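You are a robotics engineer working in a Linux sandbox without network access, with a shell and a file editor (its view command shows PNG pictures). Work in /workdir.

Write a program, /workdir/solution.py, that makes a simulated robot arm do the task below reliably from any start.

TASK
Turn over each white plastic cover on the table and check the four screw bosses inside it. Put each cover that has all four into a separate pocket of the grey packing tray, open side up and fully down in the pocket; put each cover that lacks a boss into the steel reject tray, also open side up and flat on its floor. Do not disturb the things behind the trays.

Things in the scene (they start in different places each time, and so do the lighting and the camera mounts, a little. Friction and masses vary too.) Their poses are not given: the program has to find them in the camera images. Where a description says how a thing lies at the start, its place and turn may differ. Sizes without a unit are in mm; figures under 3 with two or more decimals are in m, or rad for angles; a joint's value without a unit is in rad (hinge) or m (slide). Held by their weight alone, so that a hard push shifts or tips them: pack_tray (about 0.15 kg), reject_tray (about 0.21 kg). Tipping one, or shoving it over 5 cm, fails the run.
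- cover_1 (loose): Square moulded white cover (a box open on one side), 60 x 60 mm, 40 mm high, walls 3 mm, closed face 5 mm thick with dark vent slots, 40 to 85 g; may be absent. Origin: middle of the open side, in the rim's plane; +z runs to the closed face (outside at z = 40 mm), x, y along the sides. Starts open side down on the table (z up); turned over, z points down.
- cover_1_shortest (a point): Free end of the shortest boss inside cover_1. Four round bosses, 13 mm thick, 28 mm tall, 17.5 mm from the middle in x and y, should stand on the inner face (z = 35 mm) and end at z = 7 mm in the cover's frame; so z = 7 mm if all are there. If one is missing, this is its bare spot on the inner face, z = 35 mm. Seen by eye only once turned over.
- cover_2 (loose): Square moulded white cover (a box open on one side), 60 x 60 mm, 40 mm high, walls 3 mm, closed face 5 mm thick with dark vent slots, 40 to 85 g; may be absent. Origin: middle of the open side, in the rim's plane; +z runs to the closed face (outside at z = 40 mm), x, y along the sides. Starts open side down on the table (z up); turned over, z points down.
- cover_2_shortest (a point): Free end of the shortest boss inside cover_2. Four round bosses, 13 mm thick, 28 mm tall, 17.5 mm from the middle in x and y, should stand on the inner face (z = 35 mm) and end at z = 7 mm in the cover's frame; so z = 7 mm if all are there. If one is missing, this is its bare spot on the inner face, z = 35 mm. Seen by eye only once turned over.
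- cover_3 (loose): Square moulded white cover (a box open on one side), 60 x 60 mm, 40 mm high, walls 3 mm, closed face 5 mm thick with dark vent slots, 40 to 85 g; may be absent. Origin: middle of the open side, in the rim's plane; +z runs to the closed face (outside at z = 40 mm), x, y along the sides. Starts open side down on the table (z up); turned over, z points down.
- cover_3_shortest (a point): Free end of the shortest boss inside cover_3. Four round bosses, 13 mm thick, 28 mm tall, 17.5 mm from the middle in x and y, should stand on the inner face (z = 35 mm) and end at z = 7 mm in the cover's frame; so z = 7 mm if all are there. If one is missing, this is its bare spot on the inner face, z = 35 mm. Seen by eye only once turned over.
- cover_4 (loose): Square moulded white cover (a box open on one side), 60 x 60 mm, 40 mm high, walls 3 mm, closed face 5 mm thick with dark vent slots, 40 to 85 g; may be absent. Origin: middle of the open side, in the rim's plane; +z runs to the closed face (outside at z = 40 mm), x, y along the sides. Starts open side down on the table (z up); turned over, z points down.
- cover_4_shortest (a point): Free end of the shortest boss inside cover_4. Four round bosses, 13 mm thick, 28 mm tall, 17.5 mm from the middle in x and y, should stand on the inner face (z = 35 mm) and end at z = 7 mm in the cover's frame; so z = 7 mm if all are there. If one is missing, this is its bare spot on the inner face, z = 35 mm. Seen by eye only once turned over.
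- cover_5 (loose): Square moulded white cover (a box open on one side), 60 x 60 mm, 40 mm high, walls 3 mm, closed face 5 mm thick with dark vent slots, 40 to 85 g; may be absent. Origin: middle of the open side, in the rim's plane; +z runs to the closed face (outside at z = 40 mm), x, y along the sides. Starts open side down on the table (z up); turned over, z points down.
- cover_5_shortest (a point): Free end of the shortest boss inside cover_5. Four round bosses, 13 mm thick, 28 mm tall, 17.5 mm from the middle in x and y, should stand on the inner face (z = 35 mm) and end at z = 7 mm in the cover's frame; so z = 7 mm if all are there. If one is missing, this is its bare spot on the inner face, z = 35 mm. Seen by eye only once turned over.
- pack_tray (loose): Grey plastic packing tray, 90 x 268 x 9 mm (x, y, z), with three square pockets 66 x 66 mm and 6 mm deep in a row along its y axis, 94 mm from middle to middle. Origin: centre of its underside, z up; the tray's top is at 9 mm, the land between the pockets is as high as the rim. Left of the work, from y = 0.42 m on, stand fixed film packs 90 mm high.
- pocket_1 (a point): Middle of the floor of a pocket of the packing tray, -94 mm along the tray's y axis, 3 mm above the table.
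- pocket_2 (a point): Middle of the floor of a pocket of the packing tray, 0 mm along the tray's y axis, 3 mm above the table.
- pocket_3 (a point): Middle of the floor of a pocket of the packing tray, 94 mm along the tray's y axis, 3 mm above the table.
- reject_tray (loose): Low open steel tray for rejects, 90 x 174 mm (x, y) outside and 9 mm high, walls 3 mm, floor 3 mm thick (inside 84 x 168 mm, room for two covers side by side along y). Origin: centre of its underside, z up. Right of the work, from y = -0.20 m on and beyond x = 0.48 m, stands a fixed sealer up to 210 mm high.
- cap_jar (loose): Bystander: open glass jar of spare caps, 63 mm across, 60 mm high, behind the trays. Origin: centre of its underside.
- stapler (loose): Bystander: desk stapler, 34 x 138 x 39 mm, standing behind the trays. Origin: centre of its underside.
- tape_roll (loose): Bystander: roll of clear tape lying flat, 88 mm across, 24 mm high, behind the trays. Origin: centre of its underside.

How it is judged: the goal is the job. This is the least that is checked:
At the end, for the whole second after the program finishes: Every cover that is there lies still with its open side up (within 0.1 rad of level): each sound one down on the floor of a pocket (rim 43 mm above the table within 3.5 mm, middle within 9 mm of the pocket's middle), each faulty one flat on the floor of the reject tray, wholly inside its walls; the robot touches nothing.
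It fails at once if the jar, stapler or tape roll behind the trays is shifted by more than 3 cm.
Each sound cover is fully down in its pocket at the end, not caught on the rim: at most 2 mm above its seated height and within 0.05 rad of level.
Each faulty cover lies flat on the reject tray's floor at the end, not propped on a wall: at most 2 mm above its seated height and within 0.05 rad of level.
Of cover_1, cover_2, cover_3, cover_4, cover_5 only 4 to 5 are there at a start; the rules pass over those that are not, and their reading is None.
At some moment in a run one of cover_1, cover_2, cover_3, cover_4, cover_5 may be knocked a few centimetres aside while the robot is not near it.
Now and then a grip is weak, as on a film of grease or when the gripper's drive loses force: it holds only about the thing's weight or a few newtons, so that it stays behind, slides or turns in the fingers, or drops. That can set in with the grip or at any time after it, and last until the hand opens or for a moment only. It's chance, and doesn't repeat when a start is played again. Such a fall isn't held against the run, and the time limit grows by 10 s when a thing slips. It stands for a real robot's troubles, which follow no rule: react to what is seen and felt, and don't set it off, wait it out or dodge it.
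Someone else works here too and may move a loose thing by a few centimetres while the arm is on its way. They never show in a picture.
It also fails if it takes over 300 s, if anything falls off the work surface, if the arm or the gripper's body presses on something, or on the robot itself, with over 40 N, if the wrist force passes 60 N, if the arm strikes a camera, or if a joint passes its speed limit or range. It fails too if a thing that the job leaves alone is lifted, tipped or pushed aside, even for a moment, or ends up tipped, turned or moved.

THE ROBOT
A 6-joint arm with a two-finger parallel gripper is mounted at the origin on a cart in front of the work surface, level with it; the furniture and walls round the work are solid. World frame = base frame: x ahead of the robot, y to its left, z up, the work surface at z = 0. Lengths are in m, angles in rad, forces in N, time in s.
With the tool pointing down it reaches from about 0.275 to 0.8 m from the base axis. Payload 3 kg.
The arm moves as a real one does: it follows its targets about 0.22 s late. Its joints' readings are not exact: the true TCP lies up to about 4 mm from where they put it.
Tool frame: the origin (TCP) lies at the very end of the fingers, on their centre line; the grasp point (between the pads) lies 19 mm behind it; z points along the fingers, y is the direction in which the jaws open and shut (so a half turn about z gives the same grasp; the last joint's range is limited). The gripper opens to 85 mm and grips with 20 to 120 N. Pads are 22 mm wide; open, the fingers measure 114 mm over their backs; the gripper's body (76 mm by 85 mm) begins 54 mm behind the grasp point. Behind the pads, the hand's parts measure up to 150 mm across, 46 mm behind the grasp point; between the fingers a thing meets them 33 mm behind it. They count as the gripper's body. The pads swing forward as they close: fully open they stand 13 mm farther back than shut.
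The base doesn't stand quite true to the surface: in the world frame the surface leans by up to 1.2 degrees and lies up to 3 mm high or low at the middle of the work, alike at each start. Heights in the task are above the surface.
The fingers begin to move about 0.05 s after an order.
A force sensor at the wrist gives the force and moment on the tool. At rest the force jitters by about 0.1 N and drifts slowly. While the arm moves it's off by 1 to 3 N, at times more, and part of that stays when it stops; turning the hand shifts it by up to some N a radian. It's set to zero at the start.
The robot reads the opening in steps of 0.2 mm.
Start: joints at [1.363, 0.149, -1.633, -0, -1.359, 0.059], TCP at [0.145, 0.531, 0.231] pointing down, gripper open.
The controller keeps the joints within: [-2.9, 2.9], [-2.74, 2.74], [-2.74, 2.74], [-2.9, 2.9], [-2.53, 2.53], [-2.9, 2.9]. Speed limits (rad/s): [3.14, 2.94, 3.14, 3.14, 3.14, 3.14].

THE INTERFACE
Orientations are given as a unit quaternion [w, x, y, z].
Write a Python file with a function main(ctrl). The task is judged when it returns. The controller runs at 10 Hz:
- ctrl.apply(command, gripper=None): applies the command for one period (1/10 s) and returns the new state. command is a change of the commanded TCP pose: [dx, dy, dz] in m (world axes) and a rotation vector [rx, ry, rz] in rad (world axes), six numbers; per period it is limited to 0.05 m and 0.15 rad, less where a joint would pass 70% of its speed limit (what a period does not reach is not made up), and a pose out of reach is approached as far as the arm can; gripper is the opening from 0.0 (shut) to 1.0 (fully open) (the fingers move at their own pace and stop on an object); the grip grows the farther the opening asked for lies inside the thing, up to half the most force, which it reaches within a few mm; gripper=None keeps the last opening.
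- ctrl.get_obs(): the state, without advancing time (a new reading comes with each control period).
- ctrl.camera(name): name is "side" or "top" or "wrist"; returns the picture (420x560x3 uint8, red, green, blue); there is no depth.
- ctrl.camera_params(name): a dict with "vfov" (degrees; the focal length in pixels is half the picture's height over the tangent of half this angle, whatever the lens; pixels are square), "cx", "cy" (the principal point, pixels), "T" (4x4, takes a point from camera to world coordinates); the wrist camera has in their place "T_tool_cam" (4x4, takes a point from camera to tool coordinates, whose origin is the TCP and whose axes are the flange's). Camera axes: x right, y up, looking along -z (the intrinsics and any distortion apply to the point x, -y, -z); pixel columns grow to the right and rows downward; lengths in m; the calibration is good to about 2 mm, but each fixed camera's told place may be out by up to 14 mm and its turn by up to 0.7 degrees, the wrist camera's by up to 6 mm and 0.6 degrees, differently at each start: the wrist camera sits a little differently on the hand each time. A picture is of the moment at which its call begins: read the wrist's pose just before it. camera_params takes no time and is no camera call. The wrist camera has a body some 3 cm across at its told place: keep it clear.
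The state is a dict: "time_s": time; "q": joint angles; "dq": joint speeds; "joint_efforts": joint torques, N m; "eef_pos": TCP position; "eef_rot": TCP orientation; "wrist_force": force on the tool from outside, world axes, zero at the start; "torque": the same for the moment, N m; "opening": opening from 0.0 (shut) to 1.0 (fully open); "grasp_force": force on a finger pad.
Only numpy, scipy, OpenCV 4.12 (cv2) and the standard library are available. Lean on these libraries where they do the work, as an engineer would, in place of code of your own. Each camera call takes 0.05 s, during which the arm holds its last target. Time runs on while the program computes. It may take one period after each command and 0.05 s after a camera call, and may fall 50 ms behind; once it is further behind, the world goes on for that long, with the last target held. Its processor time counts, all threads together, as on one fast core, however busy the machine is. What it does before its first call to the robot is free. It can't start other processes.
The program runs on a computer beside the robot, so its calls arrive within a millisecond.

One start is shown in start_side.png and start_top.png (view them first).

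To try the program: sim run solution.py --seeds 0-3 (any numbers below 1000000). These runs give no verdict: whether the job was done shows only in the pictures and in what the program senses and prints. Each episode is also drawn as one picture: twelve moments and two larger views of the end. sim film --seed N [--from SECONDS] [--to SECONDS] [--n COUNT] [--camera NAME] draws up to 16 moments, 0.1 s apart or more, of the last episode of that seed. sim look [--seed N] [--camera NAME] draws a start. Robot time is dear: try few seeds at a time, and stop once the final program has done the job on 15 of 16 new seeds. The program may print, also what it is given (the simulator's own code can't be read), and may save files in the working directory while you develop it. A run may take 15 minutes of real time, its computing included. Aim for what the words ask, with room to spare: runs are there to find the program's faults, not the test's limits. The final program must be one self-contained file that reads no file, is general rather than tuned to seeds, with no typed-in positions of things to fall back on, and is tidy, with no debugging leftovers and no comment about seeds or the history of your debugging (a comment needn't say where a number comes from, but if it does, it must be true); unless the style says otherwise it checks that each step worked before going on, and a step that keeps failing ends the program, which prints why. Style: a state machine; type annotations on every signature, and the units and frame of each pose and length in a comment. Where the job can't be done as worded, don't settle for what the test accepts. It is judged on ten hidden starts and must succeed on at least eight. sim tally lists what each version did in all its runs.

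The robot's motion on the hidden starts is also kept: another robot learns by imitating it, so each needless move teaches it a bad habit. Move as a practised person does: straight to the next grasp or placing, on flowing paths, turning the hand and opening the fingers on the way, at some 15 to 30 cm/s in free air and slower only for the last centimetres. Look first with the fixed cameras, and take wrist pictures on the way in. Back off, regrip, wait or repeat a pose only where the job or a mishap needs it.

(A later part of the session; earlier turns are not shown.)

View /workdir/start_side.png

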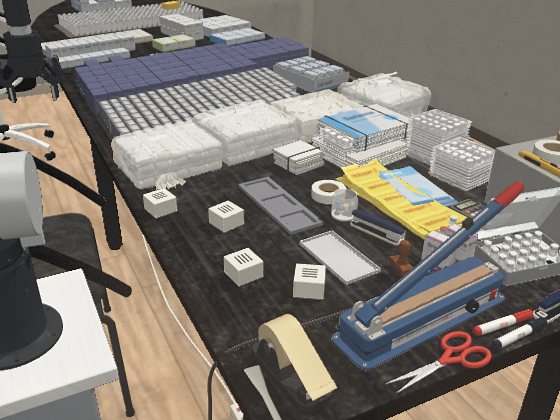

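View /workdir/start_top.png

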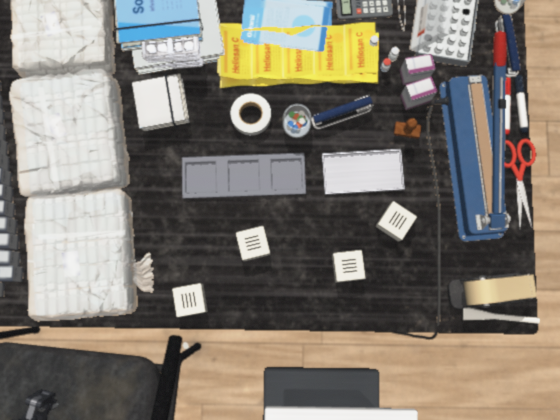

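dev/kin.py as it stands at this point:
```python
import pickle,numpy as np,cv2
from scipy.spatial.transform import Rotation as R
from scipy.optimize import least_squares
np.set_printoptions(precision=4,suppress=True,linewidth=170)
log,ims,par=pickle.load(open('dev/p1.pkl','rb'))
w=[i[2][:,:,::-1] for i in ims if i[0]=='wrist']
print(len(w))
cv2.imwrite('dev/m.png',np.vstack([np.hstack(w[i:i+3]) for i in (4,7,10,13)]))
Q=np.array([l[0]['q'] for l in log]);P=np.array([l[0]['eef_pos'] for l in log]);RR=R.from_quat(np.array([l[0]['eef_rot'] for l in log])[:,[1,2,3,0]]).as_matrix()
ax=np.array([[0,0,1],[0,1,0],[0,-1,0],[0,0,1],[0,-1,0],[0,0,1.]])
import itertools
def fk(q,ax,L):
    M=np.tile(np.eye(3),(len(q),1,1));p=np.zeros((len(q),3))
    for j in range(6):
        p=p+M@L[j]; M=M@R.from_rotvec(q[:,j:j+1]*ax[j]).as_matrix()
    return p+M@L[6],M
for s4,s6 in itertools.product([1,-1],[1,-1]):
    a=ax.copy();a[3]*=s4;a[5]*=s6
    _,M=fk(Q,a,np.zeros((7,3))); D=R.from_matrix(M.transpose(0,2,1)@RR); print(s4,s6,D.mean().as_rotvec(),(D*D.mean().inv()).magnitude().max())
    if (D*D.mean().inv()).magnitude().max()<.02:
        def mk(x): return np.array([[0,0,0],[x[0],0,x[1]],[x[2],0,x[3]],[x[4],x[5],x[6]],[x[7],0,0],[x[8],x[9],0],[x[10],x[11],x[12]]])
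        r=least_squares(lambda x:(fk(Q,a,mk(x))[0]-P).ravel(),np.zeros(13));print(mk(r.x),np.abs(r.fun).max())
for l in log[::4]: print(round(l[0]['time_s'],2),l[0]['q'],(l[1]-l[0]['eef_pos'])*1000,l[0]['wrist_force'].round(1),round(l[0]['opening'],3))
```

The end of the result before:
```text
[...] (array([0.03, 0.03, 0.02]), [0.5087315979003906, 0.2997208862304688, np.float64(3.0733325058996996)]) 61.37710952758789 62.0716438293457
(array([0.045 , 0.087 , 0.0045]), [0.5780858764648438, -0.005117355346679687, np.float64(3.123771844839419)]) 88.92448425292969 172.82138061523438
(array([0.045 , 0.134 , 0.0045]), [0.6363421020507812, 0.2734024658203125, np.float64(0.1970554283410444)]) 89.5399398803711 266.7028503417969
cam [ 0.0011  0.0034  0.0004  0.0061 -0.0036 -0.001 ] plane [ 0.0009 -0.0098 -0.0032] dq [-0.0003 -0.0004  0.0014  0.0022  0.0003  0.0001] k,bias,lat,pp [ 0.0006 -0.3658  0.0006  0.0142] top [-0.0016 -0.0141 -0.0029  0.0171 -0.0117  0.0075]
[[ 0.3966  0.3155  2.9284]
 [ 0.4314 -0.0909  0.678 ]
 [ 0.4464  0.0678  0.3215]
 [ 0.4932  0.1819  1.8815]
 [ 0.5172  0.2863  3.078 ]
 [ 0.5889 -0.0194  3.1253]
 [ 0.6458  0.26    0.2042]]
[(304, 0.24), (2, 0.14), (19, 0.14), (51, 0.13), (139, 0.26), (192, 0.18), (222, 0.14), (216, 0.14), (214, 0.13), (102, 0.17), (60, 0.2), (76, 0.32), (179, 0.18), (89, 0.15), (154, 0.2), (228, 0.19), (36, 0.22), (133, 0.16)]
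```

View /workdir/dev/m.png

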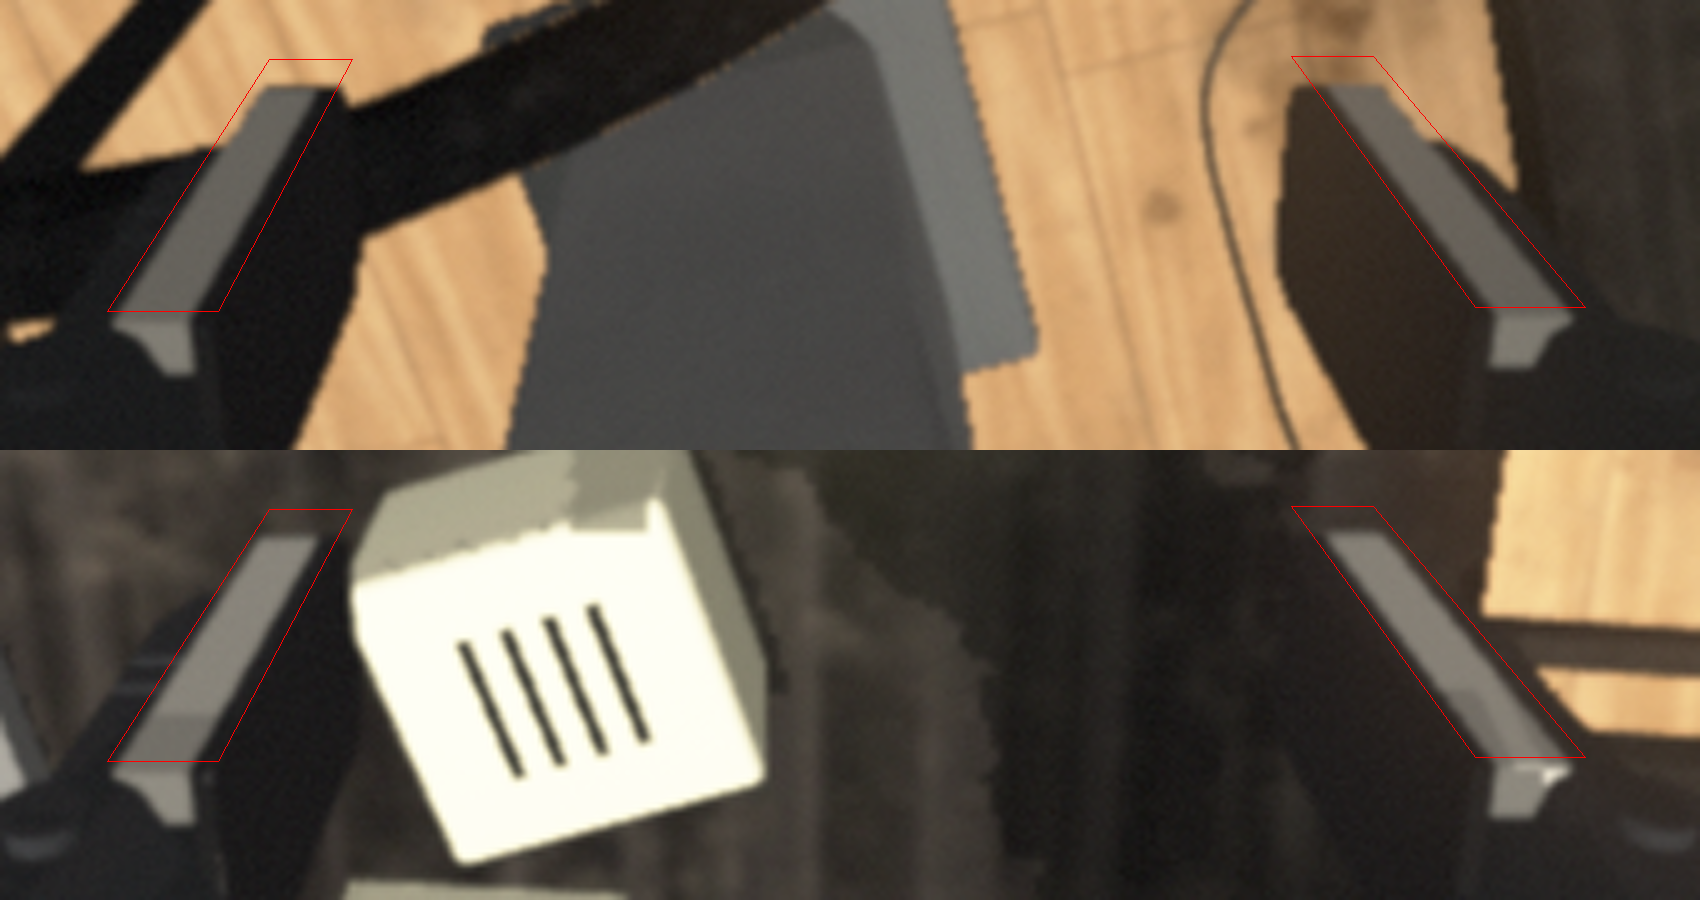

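```bash
cd /workdir; cat > dev/a_geom.py <<'E'
"""Turn the covers over, check their four bosses, and sort them into the packing and reject trays.

Each cover takes two quarter turns. The hand grips it leaning one way, leans the other way and stands
it on its side, swings back round it (the wrist camera now looks into it), grips again and turns it
the rest of the way while carrying it to its tray.

Units: m, rad, N and s; image quantities are in pixels and grey levels (0 to 255).
Frames:
  table  the base frame levelled to the work surface (z = 0 on it); used unless another is named
  base   the robot's world frame
  tool   origin at the TCP, z along the fingers, y along the jaws, the camera on the +x side
  thing  origin in the middle of a thing's bounding box, axes as in the task
A Pose is a 4 x 4 transform. A Hand is (x, y, z, azimuth, lean): the grasp point in the table frame,
the compass direction of the camera's side of the hand, and how far the hand leans that way.
"""
from __future__ import annotations

import itertools
from dataclasses import dataclass, field
from enum import Enum, auto
from typing import Any, Callable, Iterator

import cv2
import numpy as np
from scipy.interpolate import BSpline
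from scipy.spatial.transform import Rotation

Array = np.ndarray
Pose = np.ndarray
Hand = np.ndarray
Box = tuple[Pose, Array]  # pose of the middle (table frame), half sizes (m)

# Things: half sizes and places in m, thing frame.
COVER_HALF = np.array([0.030, 0.030, 0.020])
PACK_HALF = np.array([0.045, 0.134, 0.0045])
REJECT_HALF = np.array([0.045, 0.087, 0.0045])
POCKET_HALF = 0.033
POCKET_Y = (-0.094, 0.0, 0.094)
REJECT_Y = (-0.041, 0.041)
TRAY_FLOOR = 0.003  # above the table
BOSS_XY = 0.0175 * np.array([[1, 1], [1, -1], [-1, -1], [-1, 1]])
BOSS_RADIUS, BOSS_END_Z, INNER_FACE_Z = 0.0065, -0.013, 0.015

# Where loose things are looked for, and where a cover may be stood: (x, y) ranges in m, table frame.
WORK_AREA = ((0.30, 0.72), (-0.20, 0.42))
STAND_AREA = ((0.38, 0.57), (-0.12, 0.34))
# Room kept free of the hand: x range, y range and height in m, table frame.
KEEP_OUT = (((0.28, 1.1), (0.42, 0.9), 0.09),     # film packs
            ((0.48, 1.1), (-0.7, -0.20), 0.21),   # sealer
            ((0.28, 0.48), (-0.7, -0.22), 0.12),  # tape dispenser
            ((0.80, 1.1), (-0.7, 0.9), 0.12))     # stock at the back
BYSTANDERS = ((0.70, 1.1), (-0.7, 0.9), 0.06)

# Arm: offset of each joint from the one before (m), its axis, and the TCP's distance from the last.
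LINKS = np.array([[0, 0, 0], [0, 0, 0.283], [0, 0, 0.3768], [0, 0.0181, 0.5043], [0, 0, 0], [0, -0.0504, 0]])
AXES = np.array([[0, 0, 1], [0, 1, 0], [0, -1, 0], [0, 0, 1], [0, -1, 0], [0, 0, 1]], float)
TOOL_LENGTH = 0.3186
# Joint ranges used (rad): inside the controller's, and clear of the straight wrist.
JOINT_LOW = np.array([-1.5, -1.0, -2.45, -2.6, -2.35, -2.75])
JOINT_HIGH = np.array([2.0, 1.6, -0.50, 2.6, -0.50, 2.75])

# Gripper, m.
STROKE = 0.085
OPEN_WIDTH = 0.078
GRASP_DEPTH = 0.019   # grasp point behind the TCP
GRIP_OFFSET = 0.010   # grasp point above a cover's middle, and towards the side the hand leans to
UP = np.array([0.0, 0.0, 1.0, 0.0, 0.0])  # a Hand step of 1 m upward


# ---------------------------------------------------------------- geometry and kinematics

def make_pose(position: Any = (0, 0, 0), rotvec: Any = (0, 0, 0)) -> Pose:
    """Pose from a position (m) and a rotation vector (rad)."""
    pose = np.eye(4)
    pose[:3, :3] = cv2.Rodrigues(np.array(rotvec, float))[0]
    pose[:3, 3] = position
    return pose


def turns(axis: str, angles: Array) -> Array:
    """Rotation matrices about one axis by each of the angles (rad)."""
    return Rotation.from_euler(axis, np.reshape(angles, (-1, 1))).as_matrix()


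def transform(pose: Pose, points: Array) -> Array:
    """Points (m) taken from a pose's own frame to its parent's; several poses give several sets."""
    return points @ np.swapaxes(pose[..., :3, :3], -1, -2) + pose[..., None, :3, 3]


def nudge(pose: Pose, twist: Array) -> Pose:
    """The pose shifted (m) and turned about its own origin (rad), both in its parent's axes."""
    moved = make_pose(pose[:3, 3] + twist[:3], twist[3:])
    moved[:3, :3] = moved[:3, :3] @ pose[:3, :3]
    return moved


def twist_between(start: Pose, end: Pose) -> Array:
    """The twist (m, rad) that nudges one pose to the other."""
    turn = Rotation.from_matrix(end[:3, :3] @ start[:3, :3].T)
    return np.r_[end[:3, 3] - start[:3, 3], turn.as_rotvec()]


def wrap(angle: Any) -> Any:
    """An angle (rad) brought within half a turn of zero."""
    return (angle + np.pi) % (2 * np.pi) - np.pi


def tool_poses(hands: Hand) -> Pose:
    """Tool poses (table frame) of one or more Hands."""
    flat = hands.reshape(-1, 5)
    poses = np.tile(np.eye(4), (len(flat), 1, 1))
    poses[:, :3, :3] = turns("z", flat[:, 3]) @ turns("y", flat[:, 4]) * [1, -1, -1]
    poses[:, :3, 3] = flat[:, :3] + GRASP_DEPTH * poses[:, :3, 2]
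    return poses.reshape(hands.shape[:-1] + (4, 4))


def hands_of(tools: Pose) -> Hand:
    """The Hands nearest to one or more tool poses (table frame)."""
    point = tools[..., :3, 3] - GRASP_DEPTH * tools[..., :3, 2]
    azimuth = np.arctan2(tools[..., 0, 1], -tools[..., 1, 1])
    bearing = np.arctan2(point[..., 1], point[..., 0])
    lean = np.arctan2(-tools[..., 2, 0], -tools[..., 2, 2])
    return np.concatenate([point, np.stack([bearing + wrap(azimuth - bearing), lean], -1)], -1)


def link_poses(joints: Array) -> list[Pose]:
    """Poses (base frame) of the six links and the tool at these joint angles (rad)."""
    steps = [make_pose(link, axis * angle) for link, axis, angle in zip(LINKS, AXES, joints)]
    return list(itertools.accumulate(steps + [make_pose((0, 0, TOOL_LENGTH), (0, 0, np.pi))], np.matmul))


def joint_angles(tools: Pose) -> Array:
    """Elbow-up joint angles (rad) for tool poses (base frame), iterating on the wrist's offset."""
    upper, fore, side = LINKS[2, 2], LINKS[3, 2], LINKS[3, 1]
    wrist_axis = np.zeros((len(tools), 3))
    for _ in range(5):
        x, y, z = (tools[:, :3, 3] - TOOL_LENGTH * tools[:, :3, 2] - LINKS[5, 1] * wrist_axis - LINKS[1]).T
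        reach = np.sqrt(np.maximum(x ** 2 + y ** 2 - side ** 2, 1e-9))
        q1 = np.arctan2(y, x) - np.arctan2(side, reach)
        elbow = np.arccos(np.clip((reach ** 2 + z ** 2 - upper ** 2 - fore ** 2) / (2 * upper * fore), -1, 1))
        q2 = np.arctan2(reach, z) - np.arctan2(fore * np.sin(elbow), upper + fore * np.cos(elbow))
        forearm = turns("z", q1) @ turns("y", q2 + elbow)
        wrist = forearm.transpose(0, 2, 1) @ tools[:, :3, :3]
        q4 = np.arctan2(wrist[:, 1, 2], wrist[:, 0, 2])
        wrist_axis = (forearm @ turns("z", q4))[:, :, 1]
    q5 = -np.arccos(np.clip(wrist[:, 2, 2], -1, 1))
    return np.c_[q1, q2, -elbow, q4, q5, np.arctan2(-wrist[:, 2, 1], wrist[:, 2, 0])]


def reachable(hands: Hand) -> Array:
    """Which of the Hands the arm can take."""
    joints = joint_angles(tool_poses(hands))
    return ((joints > JOINT_LOW) & (joints < JOINT_HIGH)).all(axis=1)


def pad_setback(width: float) -> float:
    """How far (m) the fingertips stand behind the TCP at this opening (m)."""
    return 0.013 * (width / STROKE) ** 2.5


def hand_points(width: float) -> Array:
    """Points (m, tool frame) on the outside of the hand, camera and wrist at this opening (m)."""
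    jaw, tip = width / 2, -pad_setback(width)
    finger = [(0.011, jaw, tip), (0.011, jaw + 0.009, tip), (0.011, jaw, tip - 0.018),
              (0.012, jaw + 0.015, tip - 0.022), (0.019, jaw + 0.015, -0.046), (0.014, jaw + 0.024, -0.055),
              (0.014, jaw + 0.033, -0.065), (0.014, jaw + 0.033, -0.090), (0.020, jaw, -0.052)]
    points = [(sx * x, sy * y, z) for x, y, z in finger for sx in (-1, 0, 1) for sy in (-1, 1)]
    points += itertools.product((-0.038, 0.038), np.linspace(-0.043, 0.043, 5), (-0.073, -0.095, -0.12, -0.16))
    points += itertools.product((0.056, 0.094), (-0.030, -0.010, 0.010), (-0.122, -0.160))
    ring = np.linspace(0, 2 * np.pi, 10, endpoint=False)
    for radius, z in ((0.05, -0.20), (0.08, -0.25), (0.11, -0.32)):
        points += [(radius * np.cos(a), radius * np.sin(a), z) for a in ring]
    return np.array(points)


def span_box(frame: Pose, low: Any, high: Any) -> Box:
    """The box between two corners (m) given in a frame."""
    return frame @ make_pose(np.add(low, high) / 2), np.abs(np.subtract(high, low)) / 2


def robot_boxes(links: list[Pose], width: float) -> list[Box]:
    """Boxes round the parts of the robot that can hide things; links in the table frame, width in m."""
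    tool, jaw, tip = links[6], width / 2, -pad_setback(width)
    boxes = [span_box(links[1], (-0.08, -0.16, 0), (0.08, 0.16, 0.45)),
             span_box(links[2], (-0.08, -0.11, -0.08), (0.08, 0.13, 0.57)),
             span_box(tool, (-0.04, -0.045, -0.105), (0.04, 0.045, -0.20)),
             span_box(tool, (-0.06, -0.06, -0.17), (0.10, 0.06, -0.39))]
    for side in (-1, 1):
        boxes.append(span_box(tool, (-0.012, side * (jaw - 0.0005), tip), (0.012, side * (jaw + 0.012), -0.06)))
        boxes.append(span_box(tool, (-0.020, side * (jaw - 0.008), tip - 0.04), (0.020, side * 0.08, -0.11)))
    return boxes

E
cat > dev/b_vis.py <<'E'

# ---------------------------------------------------------------- vision

class Lying(Enum):
    CLOSED_UP = auto()
    ON_SIDE = auto()
    OPEN_UP = auto()


def lying_of(pose: Pose) -> Lying:
    """How a cover with this pose (table frame) lies."""
    return Lying.CLOSED_UP if pose[2, 2] > 0.7 else Lying.OPEN_UP if pose[2, 2] < -0.7 else Lying.ON_SIDE


def resting_pose(lying: Lying, x: float, y: float, yaw: float, floor: float = 0.0) -> Pose:
    """Pose (table frame) of a cover on a floor this high (m); on its side it opens towards the yaw (rad)."""
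    height, pitch = {Lying.CLOSED_UP: (COVER_HALF[2], 0.0), Lying.ON_SIDE: (COVER_HALF[0], -np.pi / 2),
                     Lying.OPEN_UP: (COVER_HALF[2], np.pi)}[lying]
    return make_pose((x, y, floor + height), (0, 0, yaw)) @ make_pose(rotvec=(0, pitch, 0))


@dataclass(eq=False)
class Part:
    """Something whose pose (in its parent's frame) is estimated; index: its six rows in the filter."""
    pose: Pose
    index: slice


@dataclass(eq=False)
class Thing(Part):
    """A cover or tray. Its parent frame is the table's, or the tool's while it is held."""
    half: Array = field(default_factory=COVER_HALF.copy)  # m
    held: bool = False
    seen_at: float = -1.0  # s, last found by the wrist camera
    missed: int = 0        # pictures in a row in which it was not where it should be
    votes: list[Array] = field(default_factory=list)  # per look inside: evidence for each boss
    seat: Any = None
    attempts: int = 0


@dataclass
class View:
    """A picture with the estimated pose of its camera (table frame) and what hides things in it."""
    name: str
    grey: Array
    focal: float   # pixels
    centre: Array  # pixels
    joints: Array  # rad, as read
    width: float   # m, gripper opening
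    time: float    # s
    pose: Pose = field(default_factory=lambda: np.eye(4))
    blockers: list[Box] = field(default_factory=list)

    def project(self, points: Array) -> Array:
        """Pixels of points (m, table frame); those behind the camera fall far outside."""
        local = (points - self.pose[:3, 3]) @ self.pose[:3, :3]
        return self.centre + self.focal * local[..., :2] * [1, -1] / np.maximum(-local[..., 2:], 1e-4)

    def on_plane(self, pixels: Array, height: float) -> Array:
        """Points (m, table frame) seen at these pixels on the level plane at this height (m)."""
        rays = np.c_[(pixels - self.centre) * [1, -1] / self.focal, -np.ones(len(pixels))] @ self.pose[:3, :3].T
        return self.pose[:3, 3] + rays * (height - self.pose[2, 3]) / rays[:, 2:]

    def sample(self, pixels: Array) -> Array:
        """Grey levels at a two-dimensional array of pixels; NaN outside the picture."""
        return cv2.remap(self.grey, pixels.astype(np.float32), None, cv2.INTER_LINEAR, borderValue=np.nan)

    def shows(self, points: Array) -> Array:
        """Which points (m, table frame) are in the picture with no blocker in front of them."""
        pixels = self.project(points)
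        inside = ((pixels > 4) & (pixels < np.array(self.grey.shape[::-1]) - 5)).all(axis=1)
        to_box = np.linalg.inv(np.array([pose for pose, _ in self.blockers]))
        halves = np.array([half for _, half in self.blockers])[:, None]
        eye = transform(to_box, self.pose[None, :3, 3])
        rays = transform(to_box, points) - eye + 1e-12
        near, far = (-halves - eye) / rays, (halves - eye) / rays
        enter, leave = np.minimum(near, far).max(axis=2), np.maximum(near, far).min(axis=2)
        return inside & ~((enter < leave) & (enter > 0) & (enter < 1)).any(axis=0)


@dataclass
class Fit:
    """A thing's outline matched to a picture."""
    pose: Pose          # table frame
    information: Array  # 6 x 6, on a twist (m, rad) of that pose
    shown: float        # share of the outline that is in view
    support: float      # share of that which lies on an edge
    hollow: float       # share of that which has the dark table inside it


def outline(half: Array, eye: Array, spacing: float) -> tuple[Array, Array]:
    """Points (m) and unit tangents along a box's silhouette as seen from the eye; all in the box's frame."""
    points, tangents = [], []
    for a, (sb, sc) in itertools.product(range(3), itertools.product((1, -1), repeat=2)):
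        b, c = (a + 1) % 3, (a + 2) % 3
        front_b, front_c = sb * eye[b] > half[b], sc * eye[c] > half[c]
        if front_b != front_c and half[a] > 0.01:
            edge = np.zeros((int(2 * half[a] / spacing), 3))
            edge[:, a] = np.linspace(0.004 - half[a], half[a] - 0.004, len(edge))
            edge[:, b], edge[:, c] = sb * half[b], sc * half[c]
            points.append(edge)
            tangents.append(np.tile(np.eye(3)[a] * sb * sc * (1 if front_b else -1), (len(edge), 1)))
    return np.concatenate(points), np.concatenate(tangents)


def outline_in(view: View, half: Array, pose: Pose, spacing: float) -> tuple[Array, Array, Array]:
    """A box's silhouette in a view: points (m, table frame), their pixels, and outward image normals."""
    points, tangents = outline(half, (view.pose[:3, 3] - pose[:3, 3]) @ pose[:3, :3], spacing)
    points = transform(pose, points)
    pixels = view.project(points)
    along = view.project(points + 1e-3 * tangents @ pose[:3, :3].T) - pixels
    normals = along[:, ::-1] * [-1, 1] / (np.linalg.norm(along, axis=1, keepdims=True) + 1e-9)
    return points, pixels, normals


DARK = 80.0       # grey level below which a pixel may be bare table
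EDGE_BIAS = 0.35  # pixels by which a bright thing's edge is seen inside its true place


def find_edges(view: View, pixels: Array, normals: Array, reach: float) -> Array:
    """Offset (pixels) along each normal to the best bright-to-dark step within reach; NaN if none."""
    steps = np.arange(-np.ceil(reach) - 3, np.ceil(reach) + 3.1, 0.5)
    profile = view.sample(pixels[:, None] + steps[:, None] * normals[:, None])
    fall, outside, offsets = profile[:, 4:-8] - profile[:, 8:-4], profile[:, 12:], steps[6:-6]
    peak = (fall[:, 1:-1] >= fall[:, :-2]) & (fall[:, 1:-1] > fall[:, 2:]) & (fall[:, 1:-1] > 12)
    score = np.nan_to_num(peak * fall[:, 1:-1] / (outside[:, 1:-1] + 10) ** 2)
    rows, best = np.arange(len(pixels)), score.argmax(axis=1) + 1
    before, at, after = (fall[rows, best + k] for k in (-1, 0, 1))
    found = offsets[best] + 0.25 * (before - after) / np.minimum(before - 2 * at + after, -1e-6)
    return np.where(score.max(axis=1) > 0, found + EDGE_BIAS, np.nan)


def fit_outline(view: View, half: Array, prior: Pose, spread: Array, start: Pose, slack: float) -> Fit:
    """Match a box to a view, from a start that is out by up to slack (m).

    The prior pose and the start are in the table frame; spread is the prior's covariance (m, rad).
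    """
    pose, precision, information = start, np.linalg.inv(spread), np.zeros((6, 6))
    reach = max(2.5, slack * view.focal / np.linalg.norm(start[:3, 3] - view.pose[:3, 3]))
    for reach in (reach, max(2.5, reach / 2), max(2.5, reach / 4), 2.5, 2.0):
        points, pixels, normals = outline_in(view, half, pose, 0.005 if half[1] < 0.05 else 0.008)
        shown = view.shows(points)
        if shown.sum() < 8:
            return Fit(pose, information, 0.0, 0.0, 0.0)
        points, pixels, normals = points[shown], pixels[shown], normals[shown]
        offsets = find_edges(view, pixels, normals, reach)
        found = np.isfinite(offsets)
        offsets = np.nan_to_num(offsets)
        slope = np.stack([((view.project(points + 1e-5 * axis) - pixels) * normals).sum(axis=1) / 1e-5
                          for axis in np.eye(3)], axis=1)
        jacobian = np.c_[slope, np.cross(points - pose[:3, 3], slope)]
        step, pull = np.zeros(6), precision @ twist_between(pose, prior)
        for scale in (reach, reach / 2, reach / 4, reach / 4):
            weights = found / (1 + ((offsets - jacobian @ step) / scale) ** 2) ** 2 / 0.7 ** 2
            information = (jacobian.T * weights) @ jacobian
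            step = np.linalg.solve(information + precision, jacobian.T @ (weights * offsets) + pull)
        pose = nudge(pose, step)
    on_edge = found & (np.abs(offsets - jacobian @ step) < 1.0)
    inner = view.sample((pixels - 3 * normals)[None])[0]
    return Fit(pose, information, shown.mean(), on_edge.mean(), np.mean((inner < DARK) & ~on_edge))


def sweep_outline(view: View, half: Array, guess: Pose, radius: float, yaws: Array,
                  taken: list[Array]) -> tuple[float, Pose]:
    """Score and pose (table frame) of the best level shift (m) and turn (rad) of a guess.

    Places next to the taken ones (m, table frame) are passed over.
    """
    steps = np.arange(-radius, radius + 1e-6, 0.004)
    shifts = np.array([(x, y, 0) for x in steps for y in steps if np.hypot(x, y) <= radius])
    for place in taken:
        shifts = shifts[np.linalg.norm((guess[:3, 3] + shifts - place)[:, :2], axis=1) > 0.045]
    best = (0.0, guess)
    gap = max(2.0, 0.004 * view.focal / np.linalg.norm(guess[:3, 3] - view.pose[:3, 3]))
    for yaw in yaws if len(shifts) else ():
        pose = nudge(guess, np.array([0, 0, 0, 0, 0, yaw]))
        points, _, normals = outline_in(view, half, pose, 0.012 if half[1] < 0.05 else 0.02)
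        pixels = view.project(points + shifts[:, None])
        inner, outer = view.sample(pixels - gap * normals), view.sample(pixels + gap * normals)
        scores = np.nan_to_num(np.clip(np.log((inner + 10) / (outer + 10)), -0.3, 0.7)).mean(axis=1) / 0.7
        if scores.max() > best[0]:
            best = (scores.max(), nudge(pose, np.r_[shifts[scores.argmax()], 0, 0, 0]))
    return best


def bright_rectangles(view: View, half: Array) -> list[Pose]:
    """Poses (table frame) of bright patches in the work area that match the top of a level box."""
    smooth = cv2.morphologyEx(view.grey, cv2.MORPH_CLOSE, np.ones((3, 3)))
    poses = []
    for level, kernel in itertools.product((100, 140, 180, 205), (3, 9)):
        mask = cv2.morphologyEx((smooth > level).astype(np.uint8), cv2.MORPH_OPEN, np.ones((kernel, kernel)))
        for contour in cv2.findContours(mask, cv2.RETR_EXTERNAL, cv2.CHAIN_APPROX_SIMPLE)[0]:
            corners = 1000 * view.on_plane(contour[:, 0].astype(float), 2 * half[2])[:, :2].astype(np.float32)
            middle, sides, degrees = cv2.minAreaRect(corners)
            middle, yaw = np.array(middle) / 1000, np.radians(degrees + 90 * (sides[0] > sides[1]))
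            if (np.abs(np.sort(sides) / 2000 - half[:2]).max() < 0.006
                    and cv2.contourArea(corners) > 0.82 * sides[0] * sides[1]
                    and all(low < value < high for value, (low, high) in zip(middle, WORK_AREA))
                    and all(np.linalg.norm(middle - pose[:2, 3]) > 0.04 for pose in poses)):
                poses.append(make_pose((*middle, half[2]), (0, 0, wrap(2 * yaw) / 2)))
    return poses


# Standard deviations of a pose: x, y, z (m) and turns about them (rad), in the parent frame.
RESTING = np.array([0.03, 0.03, 0.0002, 0.002, 0.002, 0.3])
IN_HAND = np.array([0.002, 0.0003, 0.002, 0.004, 0.015, 0.004])
CREEP = np.array([0.0002, 0.0002, 0, 0, 0, 0.002])  # added before each picture
PICTURE_NOISE = np.array([0.0003, 0.0003, 0.0003, 0.002, 0.002, 0.002])


class World:
    """One Kalman filter over the things' poses and the errors of the joints, base and cameras."""

    def __init__(self, top_pose: Pose, wrist_mount: Pose) -> None:
        """top_pose is in the base frame and wrist_mount in the tool frame, both as told."""
        self.joint_errors = np.zeros(6)  # rad, the filter's first six rows
        self.covariance = np.eye(6) * 0.002 ** 2
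        self.parts: list[Part] = []
        self.base = self.add(Part, np.eye(4), np.array([0, 0, 0.002, 0.012, 0.012, 0]))
        lever = self.twist_map(np.eye(4), np.mean(WORK_AREA, axis=1) @ np.eye(2, 3), np.zeros(3))
        self.covariance[6:, 6:] = lever @ self.covariance[6:, 6:] @ lever.T
        self.mounts = {"top": self.add(Part, top_pose, np.repeat([0.009, 0.009], 3)),
                       "wrist": self.add(Part, wrist_mount, np.repeat([0.003, 0.006], 3))}
        self.covers: list[Thing] = []
        self.trays: list[Thing] = []

    def add(self, kind: type, pose: Pose, sigma: Array) -> Any:
        """A new Part or Thing at a pose in its parent frame, with standard deviations (m, rad)."""
        size = len(self.covariance)
        self.covariance = np.pad(self.covariance, (0, 6))
        self.parts.append(kind(pose, slice(size, size + 6)))
        self.reset(self.parts[-1], pose, sigma)
        return self.parts[-1]

    def reset(self, part: Part, pose: Pose, sigma: Array) -> None:
        """Forget what was known of a part and start from this pose (parent frame) and sigma (m, rad)."""
        part.pose = pose
        self.covariance[part.index, :] = self.covariance[:, part.index] = 0
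        self.covariance[part.index, part.index] = np.diag(sigma ** 2)

    @staticmethod
    def twist_map(parent: Pose, pivot: Array, point: Array) -> Array:
        """Takes a twist about the pivot in the parent's axes to one about the point (m, table frame)."""
        axes = parent[:3, :3]
        return np.block([[axes, np.cross(axes.T, point - pivot).T], [np.zeros((3, 3)), axes]])

    def links(self, joints: Array) -> list[Pose]:
        """True poses (table frame) of the links and tool for the joint readings (rad)."""
        return [self.base.pose @ link for link in link_poses(joints + self.joint_errors)]

    def pose_of(self, thing: Thing, joints: Array) -> Pose:
        """A thing's pose in the table frame, for the joint readings (rad)."""
        return self.links(joints)[6] @ thing.pose if thing.held else thing.pose

    def aim(self, view: View, thing: Thing | None = None) -> None:
        """Give a view its camera pose and the boxes that may hide the thing."""
        links = self.links(view.joints)
        view.pose = (links[6] if view.name == "wrist" else self.base.pose) @ self.mounts[view.name].pose
        view.blockers = robot_boxes(links, view.width) + [
            (links[6] @ cover.pose if cover.held else cover.pose, cover.half + 0.002)
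            for cover in self.covers if cover is not thing and not cover.missed]

    def sensitivity(self, view: View, thing: Thing) -> Array:
        """How each row of the filter moves the thing against the camera (twist in m, rad, table axes)."""
        links = self.links(view.joints)
        point = self.pose_of(thing, view.joints)[:3, 3]
        rows = np.zeros((6, len(self.covariance)))
        on_wrist = view.name == "wrist"
        rows[:, thing.index] = self.twist_map(links[6] if thing.held else np.eye(4), point, point)
        rows[:, self.mounts[view.name].index] = -self.twist_map(
            links[6] if on_wrist else self.base.pose, view.pose[:3, 3], point)
        if not thing.held:
            rows[:, self.base.index] = -self.twist_map(np.eye(4), self.base.pose[:3, 3], point)
        if on_wrist and not thing.held:
            for j, (link, axis) in enumerate(zip(links, AXES)):
                rows[:, j] = -self.twist_map(link, link[:3, 3], point)[:, 3:] @ axis
        return rows

    def spread(self, view: View, thing: Thing) -> Array:
        """Covariance (m, rad, table axes) of where the thing appears to this view."""
        rows = self.sensitivity(view, thing)
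        return rows @ self.covariance @ rows.T + np.diag(PICTURE_NOISE ** 2)

    def absorb(self, view: View, thing: Thing, fit: Fit) -> None:
        """Update the filter with a fit made from the filter's own prior."""
        cross, spread = self.covariance @ self.sensitivity(view, thing).T, self.spread(view, thing)
        change = cross @ np.linalg.solve(spread, twist_between(self.pose_of(thing, view.joints), fit.pose))
        shrink = cross @ fit.information @ np.linalg.solve(np.eye(6) + spread @ fit.information, cross.T)
        self.covariance -= (shrink + shrink.T) / 2
        self.joint_errors += change[:6]
        for part in self.parts:
            part.pose = nudge(part.pose, change[part.index])
        thing.missed = 0
        if view.name == "wrist":
            thing.seen_at = view.time

    def track(self, view: View, thing: Thing) -> None:
        self.aim(view, thing)
        if not thing.held:
            self.covariance[thing.index, thing.index] += np.diag(CREEP ** 2)
        prior, spread = self.pose_of(thing, view.joints), self.spread(view, thing)
        if view.shows(outline_in(view, thing.half, prior, 0.008)[0]).mean() < 0.35:
            return
        slack = 3 * np.sqrt(np.diag(spread)[:2].max())
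        start = prior
        if slack > 0.012:
            start = sweep_outline(view, thing.half, prior, 0.04, np.zeros(1), [])[1]
        fit = fit_outline(view, thing.half, prior, spread, start, min(slack, 0.008))
        if fit.shown > 0.35 and fit.support > 0.6 and fit.hollow < 0.1:
            self.absorb(view, thing, fit)

E
cat > dev/c_plan.py <<'E'

# ---------------------------------------------------------------- planning

CELL = 0.003                           # m, side of a height-map cell
MAP_LOW = np.array([-0.1, -0.7])       # m, table frame
MAP_SHAPE = (400, 534)
MARGINS = (0.014, 0.007, 0.002)        # m, sideways clearances tried in turn
SPEED, TURN_RATE, JOINT_RATE = 0.30, 1.35, 1.6  # m/s, rad/s, rad/s
PERIOD = 0.1                           # s
MAX_LEAN = np.radians(62)
BOX_POINTS = np.array(list(itertools.product((-1, 0, 1), repeat=3)))


class HeightMap:
    """How high the obstacles stand (m) over the table, widened by a margin."""

    def __init__(self, world: World, ignore: Thing | None, margin: float) -> None:
        """The cover to ignore is the one being handled; margin is in m."""
        self.heights = np.zeros(MAP_SHAPE, np.float32)
        self.headroom = min(margin / 2, 0.004)
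        self.fill_zone(*BYSTANDERS)
        for tray in world.trays:
            self.fill(transform(tray.pose, BOX_POINTS * (tray.half + 0.05)), 0.0)
        for zone in sorted(KEEP_OUT, key=lambda zone: zone[2]):
            self.fill_zone(*zone)
        boxes = [transform(thing.pose, BOX_POINTS * thing.half)
                 for thing in world.trays + world.covers if thing is not ignore and not thing.held]
        for corners in sorted(boxes, key=lambda corners: corners[:, 2].max()):
            self.fill(corners, corners[:, 2].max())
        size = 2 * round(margin / CELL) + 1
        self.heights = cv2.dilate(self.heights, cv2.getStructuringElement(cv2.MORPH_ELLIPSE, (size, size)))

    def fill(self, points: Array, height: float) -> None:
        """Set the height (m) under the hull of the points (m, table frame)."""
        cells = np.rint((points[:, :2] - MAP_LOW) / CELL).astype(np.int32)
        cv2.fillConvexPoly(self.heights, cv2.convexHull(np.ascontiguousarray(cells[:, ::-1])), float(height))

    def fill_zone(self, xs: tuple[float, float], ys: tuple[float, float], height: float) -> None:
        """Set the height (m) over a range of x and y (m, table frame)."""
        self.fill(np.array(list(itertools.product(xs, ys))), height)

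    def gap(self, points: Array) -> Array:
        """Least height (m) above the obstacles within each set of points (m, table frame)."""
        cells = np.clip(np.rint((points[..., :2] - MAP_LOW) / CELL).astype(int), 0, np.array(MAP_SHAPE) - 1)
        return (points[..., 2] - self.heights[cells[..., 0], cells[..., 1]]).min(axis=-1)

    def admits(self, hands: Hand) -> Array:
        """Which Hands are clear of everything, with the fingers open, and within the arm's reach."""
        good = self.gap(transform(tool_poses(hands), hand_points(OPEN_WIDTH))) > self.headroom
        if good.any():
            good[good] = reachable(hands[good])
        return good


def travel_time(start: Hand, end: Hand) -> Array:
    """A measure (s) of the moves between Hands, for ranking them."""
    change = end - start
    return np.hypot(np.linalg.norm(change[..., :3], axis=-1) / SPEED,
                    np.linalg.norm(change[..., 3:], axis=-1) / TURN_RATE)


def grasp_hand(cover: Pose, azimuth: float, lean: float) -> Hand:
    """The Hand that grips a cover (table frame) square to its sides, nearest this azimuth (rad)."""
    axes = np.r_[cover[:3, :3].T, -cover[:3, :3].T]
    jaws = axes[np.argmax(axes @ [np.sin(azimuth), -np.cos(azimuth), 0])]
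    azimuth += wrap(np.arctan2(jaws[0], -jaws[1]) - azimuth)
    sideways = GRIP_OFFSET * np.clip(lean / np.radians(30), -1, 1)
    point = cover[:3, 3] + [sideways * np.cos(azimuth), sideways * np.sin(azimuth), GRIP_OFFSET]
    if lying_of(cover) is Lying.ON_SIDE:
        point[2] += GRIP_OFFSET - abs(sideways)
    return np.r_[point, azimuth, lean]


def placing_hands(targets: Pose, in_tool: Pose) -> tuple[Hand, Array]:
    """Hands that bring a held cover (pose in the tool frame) to target poses (table frame).

    A cover is the same after a quarter turn about its z axis, so a target may have several Hands or
    none. Returns the Hands and the index of the target of each.
    """
    quarters = np.array([make_pose(rotvec=(0, 0, k * np.pi / 2)) for k in range(4)])
    tools = (targets[:, None] @ quarters @ np.linalg.inv(in_tool)).reshape(-1, 4, 4)
    hands = hands_of(tools)
    good = np.flatnonzero((np.abs(tools[:, 2, 1]) < 0.2) & (np.abs(hands[:, 4]) < MAX_LEAN))
    hands, which = hands[good], good // 4
    hands[:, :3] += targets[which, :3, 3] - (tool_poses(hands) @ in_tool)[:, :3, 3]
    return hands, which


def curve(corners: list[Hand]) -> Hand:
    """Hands along a smooth path from the first corner to the last that rounds off the others."""
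    degree = min(3, len(corners) - 1)
    knots = np.r_[np.zeros(degree), np.linspace(0, 1, len(corners) - degree + 1), np.ones(degree)]
    return BSpline(knots, np.array(corners), degree)(np.linspace(0, 1, 60))


def arch(start: Hand, end: Hand, height: float) -> Hand:
    """A path that leaves upward, crosses at about this height (m), turning on the way, and comes down."""
    over_start, over_end = start + 0.08 * (end - start), end + 0.04 * (start - end)
    over_start[2], over_end[2] = max(height, start[2]), max(height, end[2])
    rise, fall = over_start[2] - start[2], over_end[2] - end[2]
    return curve([start, start + UP * rise * 0.6, over_start, over_end,
                  end + UP * fall * 0.8, end + UP * fall * 0.4, end])


def timed(path: Hand, landing: float) -> Hand:
    """The path as one Hand per period, within the speed limits, slowing to the landing speed (m/s)."""
    tools = tool_poses(path)
    lengths = np.linalg.norm(np.diff(path[:, :3], axis=0), axis=1)
    to_go = np.cumsum(lengths[::-1])[::-1] - lengths / 2
    speeds = np.minimum(SPEED, landing + 5.0 * to_go)
    durations = np.max([lengths / speeds, np.linalg.norm(np.diff(path[:, 3:], axis=0), axis=1) / TURN_RATE,
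                        np.abs(np.diff(joint_angles(tools), axis=0)).max(axis=1) / JOINT_RATE], axis=0) + 1e-6
    clock = np.r_[0, np.cumsum(durations)]
    even = np.linspace(0, clock[-1], int(clock[-1] / PERIOD) + 2)
    steps = np.stack([np.interp(even, clock, column) for column in path.T], axis=1)
    padded = np.pad(steps, ((1, 2), (0, 0)), mode="edge")
    return (padded[:-2] + padded[1:-1] + padded[2:])[1:] / 3

E
cat > dev/d_test.py <<'E'

import pickle
def main(ctrl):
    np.set_printoptions(precision=4,suppress=True,linewidth=170)
    par={n:ctrl.camera_params(n) for n in('top','wrist')}
    W=World(par['top']['T'],par['wrist']['T_tool_cam']);ims=[];log=[]
    def look(n):
        o=ctrl.get_obs();im=ctrl.camera(n);p=par[n]
        v=View(n,cv2.cvtColor(im,cv2.COLOR_RGB2GRAY).astype('f4'),210/np.tan(np.radians(p['vfov'])/2),np.array([p['cx'],p['cy']]),o['q'],o['opening']*STROKE,o['time_s'])
        for t in W.trays+W.covers: W.track(v,t)
        W.aim(v);ims.append((n,o,im,v.pose,[(W.pose_of(t,v.joints),t.half,t.held,t.seen_at==v.time) for t in W.trays+W.covers]));return v
    v=look('top')
    for h in(PACK_HALF,REJECT_HALF,COVER_HALF):
        for p in bright_rectangles(v,h):
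            t=W.add(Thing,p,RESTING);t.half=h;(W.covers if h is COVER_HALF else W.trays).append(t);W.track(v,t)
    print(len(W.covers),len(W.trays))
    S=dict(cmd=link_poses(ctrl.get_obs()['q'])[6]);S['hand']=hands_of(S['cmd'])
    def step(h,g):
        q=ctrl.get_obs()['q'];want=link_poses(q)[6]@np.linalg.inv(W.links(q)[6])@tool_poses(h)
        d=twist_between(S['cmd'],want);d[3:]*=min(1,.149/(np.linalg.norm(d[3:])+1e-9));o=ctrl.apply(d,g);S['cmd']=nudge(S['cmd'],d);S['hand']=h;return o
    def go(path,goal,g,hold=3):
        st=timed(path,.03);corr=np.zeros(5)
        for i in range(len(st)+hold):
            corr+=.5*((goal()-path[-1])*min(1,2*i/len(st))-corr)
            o=step(st[min(i,len(st)-1)]+corr,g)
            if i%3==2:look('wrist')
        print('t',o['time_s'],'err',(hands_of(W.links(o['q'])[6])-goal())*1000,o['wrist_force'])
    def grip(c):
        for i in range(4):o=step(S['hand'],.5);print(' grip',o['opening']*85,o['grasp_force'],o['wrist_force'])
        p=np.linalg.inv(W.links(o['q'])[6])@c.pose;print(p[:3,3]*1000)
        p[1,3]=0;k=np.abs(p[1,:3]).argmax();a=p[:3,k]*np.sign(p[1,k]);p=nudge(p,np.r_[0,0,0,np.cross(a,[0,1,0])]);W.reset(c,p,IN_HAND);c.held=True;look('wrist');print(c.pose[:3,3]*1000)
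    def rel(c,press):
        for i in range(press):
            o=step(S['hand']-UP*.0005,None);print(' press',S['hand'][2]*1e3,hands_of(W.links(o['q'])[6])[2]*1e3,o['wrist_force'])
            if o['wrist_force'][2]>15:break
        o=ctrl.get_obs();p=W.pose_of(c,o['q']);print('released at',p[:3,3]*1000,p[2,:3]);c.held=False;W.reset(c,p,np.array([.002,.002,.001,.01,.01,.02]))
        for i in range(3):o=step(S['hand'],OPEN_WIDTH/STROKE);print(' open',o['opening']*85)
    G=OPEN_WIDTH/STROKE
    for n,(tray,y) in enumerate([(0,0),(1,.041),(0,.094),(1,-.041)]):
        best=None
        for c in W.covers:
            if lying_of(c.pose) is not Lying.CLOSED_UP: continue
            hm=HeightMap(W,c,.007);H=np.array([grasp_hand(c.pose,a,np.radians(40)) for a in np.array([-1,0,1])*np.pi/2]);ok=hm.admits(H)
            for h in H[ok]:
                cost=travel_time(S['hand'],h)+abs(h[3]+1.5)
                if best is None or cost<best[0]:best=(cost,c,h)
        _,c,h=best
        go(arch(S['hand'],h,.14),lambda:grasp_hand(c.pose,h[3],h[4]),G);grip(c)
        hm=HeightMap(W,c,.014)
        T=np.array([resting_pose(Lying.ON_SIDE,x,yy,a) for x in np.arange(.4,.56,.04) for yy in np.arange(-.1,.34,.04) for a in(-2,-1.57,-1.1,1.57)])
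        H,wh=placing_hands(T,c.pose);H2=np.array([grasp_hand(T[i],hh[3],np.radians(55)) for i,hh in zip(wh,H)])
        ok=hm.admits(H)&hm.admits(H2)&(hm.gap(transform(T[wh],BOX_POINTS*COVER_HALF))>-.001)
        i=np.argmin(travel_time(S['hand'],H)+1e3*~ok);print(ok.sum(),H[i])
        go(arch(S['hand'],H[i],.13),lambda:placing_hands(T[wh[i]][None],c.pose)[0][0]+UP*.002,None);rel(c,12 if n<2 else 4)
        h=H2[i];go(curve([S['hand'],(S['hand']+h)/2+UP*.02,h]),lambda:grasp_hand(c.pose,h[3],h[4]),G);grip(c)
        def goal():
            t=W.trays[tray].pose;p=transform(t,np.array([[0,y,0]]))[0];Hs=placing_hands(resting_pose(Lying.OPEN_UP,p[0],p[1],np.arctan2(t[1,0],t[0,0]),.003)[None],c.pose)[0]
            return Hs[np.abs(Hs[:,3]+1.57).argmin()]+UP*.002
        go(arch(S['hand'],goal(),.13),goal,None);rel(c,12 if n<2 else 4)
        print(W.joint_errors,W.base.pose[2],W.mounts['wrist'].pose[:3,3]-par['wrist']['T_tool_cam'][:3,3])
    h=np.array([.45,.1,.2,-1.,0]);go(arch(S['hand'],h,.15),lambda:h,G);look('top')
    pickle.dump((ims,par),open('/workdir/dev/t1.pkl','wb'))
E
cat dev/a_geom.py dev/b_vis.py dev/c_plan.py > dev/lib.py; cat dev/lib.py dev/d_test.py > test.py
cat > dev/chk.py <<'E'
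import sys;sys.path.insert(0,'dev')
from lib import *
import pickle,time
np.set_printoptions(precision=4,suppress=True,linewidth=170)
log,ims,par=pickle.load(open('dev/p1.pkl','rb'))
Q=np.array([l[0]['q'] for l in log]);T=np.array([link_poses(q)[6] for q in Q])
print(np.abs(T[:,:3,3]-[l[0]['eef_pos'] for l in log]).max(),np.abs(joint_angles(T)-Q).max(),np.abs(tool_poses(hands_of(T))-T).max())
W=World(par['top']['T'],par['wrist']['T_tool_cam'])
for k,(n,o,im) in enumerate(ims):
    if n=='side':continue
    p=par[n];v=View(n,cv2.cvtColor(im,cv2.COLOR_RGB2GRAY).astype('f4'),210/np.tan(np.radians(p['vfov'])/2),np.array([p['cx'],p['cy']]),o['q'],o['opening']*STROKE,o['time_s']);W.aim(v);t0=time.time()
    if k==0:
        for h in(PACK_HALF,REJECT_HALF,COVER_HALF):
            for p in bright_rectangles(v,h):
                t=W.add(Thing,p,RESTING);t.half=h;(W.covers if h is COVER_HALF else W.trays).append(t)
    for t in W.trays+W.covers: W.track(v,t)
    print(n,round(time.time()-t0,3),[int(t.seen_at==v.time) for t in W.trays+W.covers],W.joint_errors,W.base.pose[2],W.mounts['wrist'].pose[:3,3]-par['wrist']['T_tool_cam'][:3,3])
E
python3 dev/chk.py
```

```text
6.826442881174843e-05 4.375604083506346e-07 0.24799869173395528
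top 0.205 [0, 0, 0, 0, 0, 0, 0] [0. 0. 0. 0. 0. 0.] [ 0.0026 -0.0002  1.     -0.0016] [0. 0. 0.]
wrist 0.028 [0, 0, 1, 0, 0, 0, 0] [ 0.0004 -0.0001  0.0004  0.0001  0.0004 -0.0002] [ 0.0026  0.0027  1.     -0.0022] [ 0.0014 -0.0006  0.0004]
wrist 0.023 [0, 0, 1, 0, 0, 0, 0] [ 0.0004 -0.0003  0.0006  0.      0.0004 -0.0002] [ 0.0017  0.0043  1.     -0.0015] [ 0.0015 -0.0006 -0.0005]
wrist 0.023 [0, 0, 1, 0, 0, 0, 0] [ 0.0004 -0.0005  0.0008 -0.      0.0006 -0.0004] [ 0.0002  0.0043  1.     -0.0007] [ 0.002   0.0013 -0.0008]
wrist 0.046 [0, 0, 1, 0, 0, 1, 1] [ 0.0002 -0.0003  0.0006 -0.0001  0.0005 -0.0002] [ 0.0002  0.0068  1.     -0.0012] [0.002  0.0019 0.    ]
wrist 0.051 [0, 0, 1, 0, 1, 1, 1] [-0.     -0.0005  0.0007 -0.      0.0007 -0.0001] [ 0.0008  0.0068  1.     -0.0015] [0.0016 0.0021 0.    ]
wrist 0.064 [0, 0, 1, 1, 1, 1, 1] [ 0.0001 -0.0003  0.0004  0.0003  0.0005  0.0002] [ 0.0006  0.0087  1.     -0.0016] [ 0.0014  0.0035 -0.    ]
wrist 0.078 [0, 1, 1, 1, 1, 1, 1] [ 0.     -0.      0.0002  0.0004  0.0003  0.0003] [ 0.0001  0.0098  1.     -0.0014] [0.0017 0.004  0.0001]
wrist 0.072 [0, 1, 1, 1, 1, 1, 1] [-0.      0.      0.0001  0.0004  0.0003  0.0003] [-0.0002  0.0099  1.     -0.0013] [0.0017 0.004  0.0001]
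wrist 0.056 [1, 1, 0, 0, 0, 1, 1] [-0.0001  0.0008  0.0011  0.0006  0.0006  0.0003] [-0.0045  0.0105  0.9999  0.0006] [0.0011 0.0037 0.0005]
wrist 0.046 [1, 1, 0, 1, 1, 0, 0] [-0.      0.0007  0.0012  0.0005  0.0006  0.0003] [-0.0035  0.0098  0.9999  0.0002] [0.0013 0.004  0.0005]
wrist 0.038 [0, 1, 0, 0, 1, 1, 0] [0.     0.0008 0.0011 0.0005 0.0007 0.0003] [-0.003   0.0101  0.9999 -0.0001] [0.0014 0.0041 0.0005]
wrist 0.06 [1, 0, 1, 0, 1, 1, 1] [-0.      0.0006  0.0014  0.0016  0.0002  0.0002] [-0.0038  0.0096  0.9999  0.0002] [0.001  0.0038 0.0003]
wrist 0.038 [0, 0, 0, 1, 1, 0, 0] [-0.      0.0005  0.0013  0.002   0.0005  0.0001] [-0.0037  0.0098  0.9999  0.0001] [0.0009 0.0036 0.0003]
wrist 0.047 [0, 1, 0, 1, 1, 1, 0] [-0.      0.0002  0.0012  0.0021  0.0009  0.0001] [-0.004   0.0098  0.9999  0.0004] [0.0011 0.0035 0.0006]
wrist 0.052 [0, 0, 1, 1, 1, 1, 1] [-0.      0.0001  0.001   0.0023  0.0006  0.0001] [-0.0036  0.0101  0.9999 -0.    ] [0.0011 0.0036 0.0003]
wrist 0.029 [1, 1, 0, 0, 0, 0, 0] [-0.      0.0002  0.0011  0.0023  0.0007  0.0001] [-0.0033  0.01    0.9999 -0.0001] [0.0012 0.0036 0.0003]
wrist 0.05 [0, 1, 0, 1, 1, 1, 0] [-0.      0.0001  0.0011  0.0023  0.0007  0.0001] [-0.0032  0.0101  0.9999 -0.0002] [0.0012 0.0036 0.0003]
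top 0.046 [0, 0, 0, 0, 0, 0, 0] [0.     0.0002 0.001  0.0023 0.0007 0.0001] [-0.0031  0.0102  0.9999 -0.0002] [0.0011 0.0036 0.0002]
```

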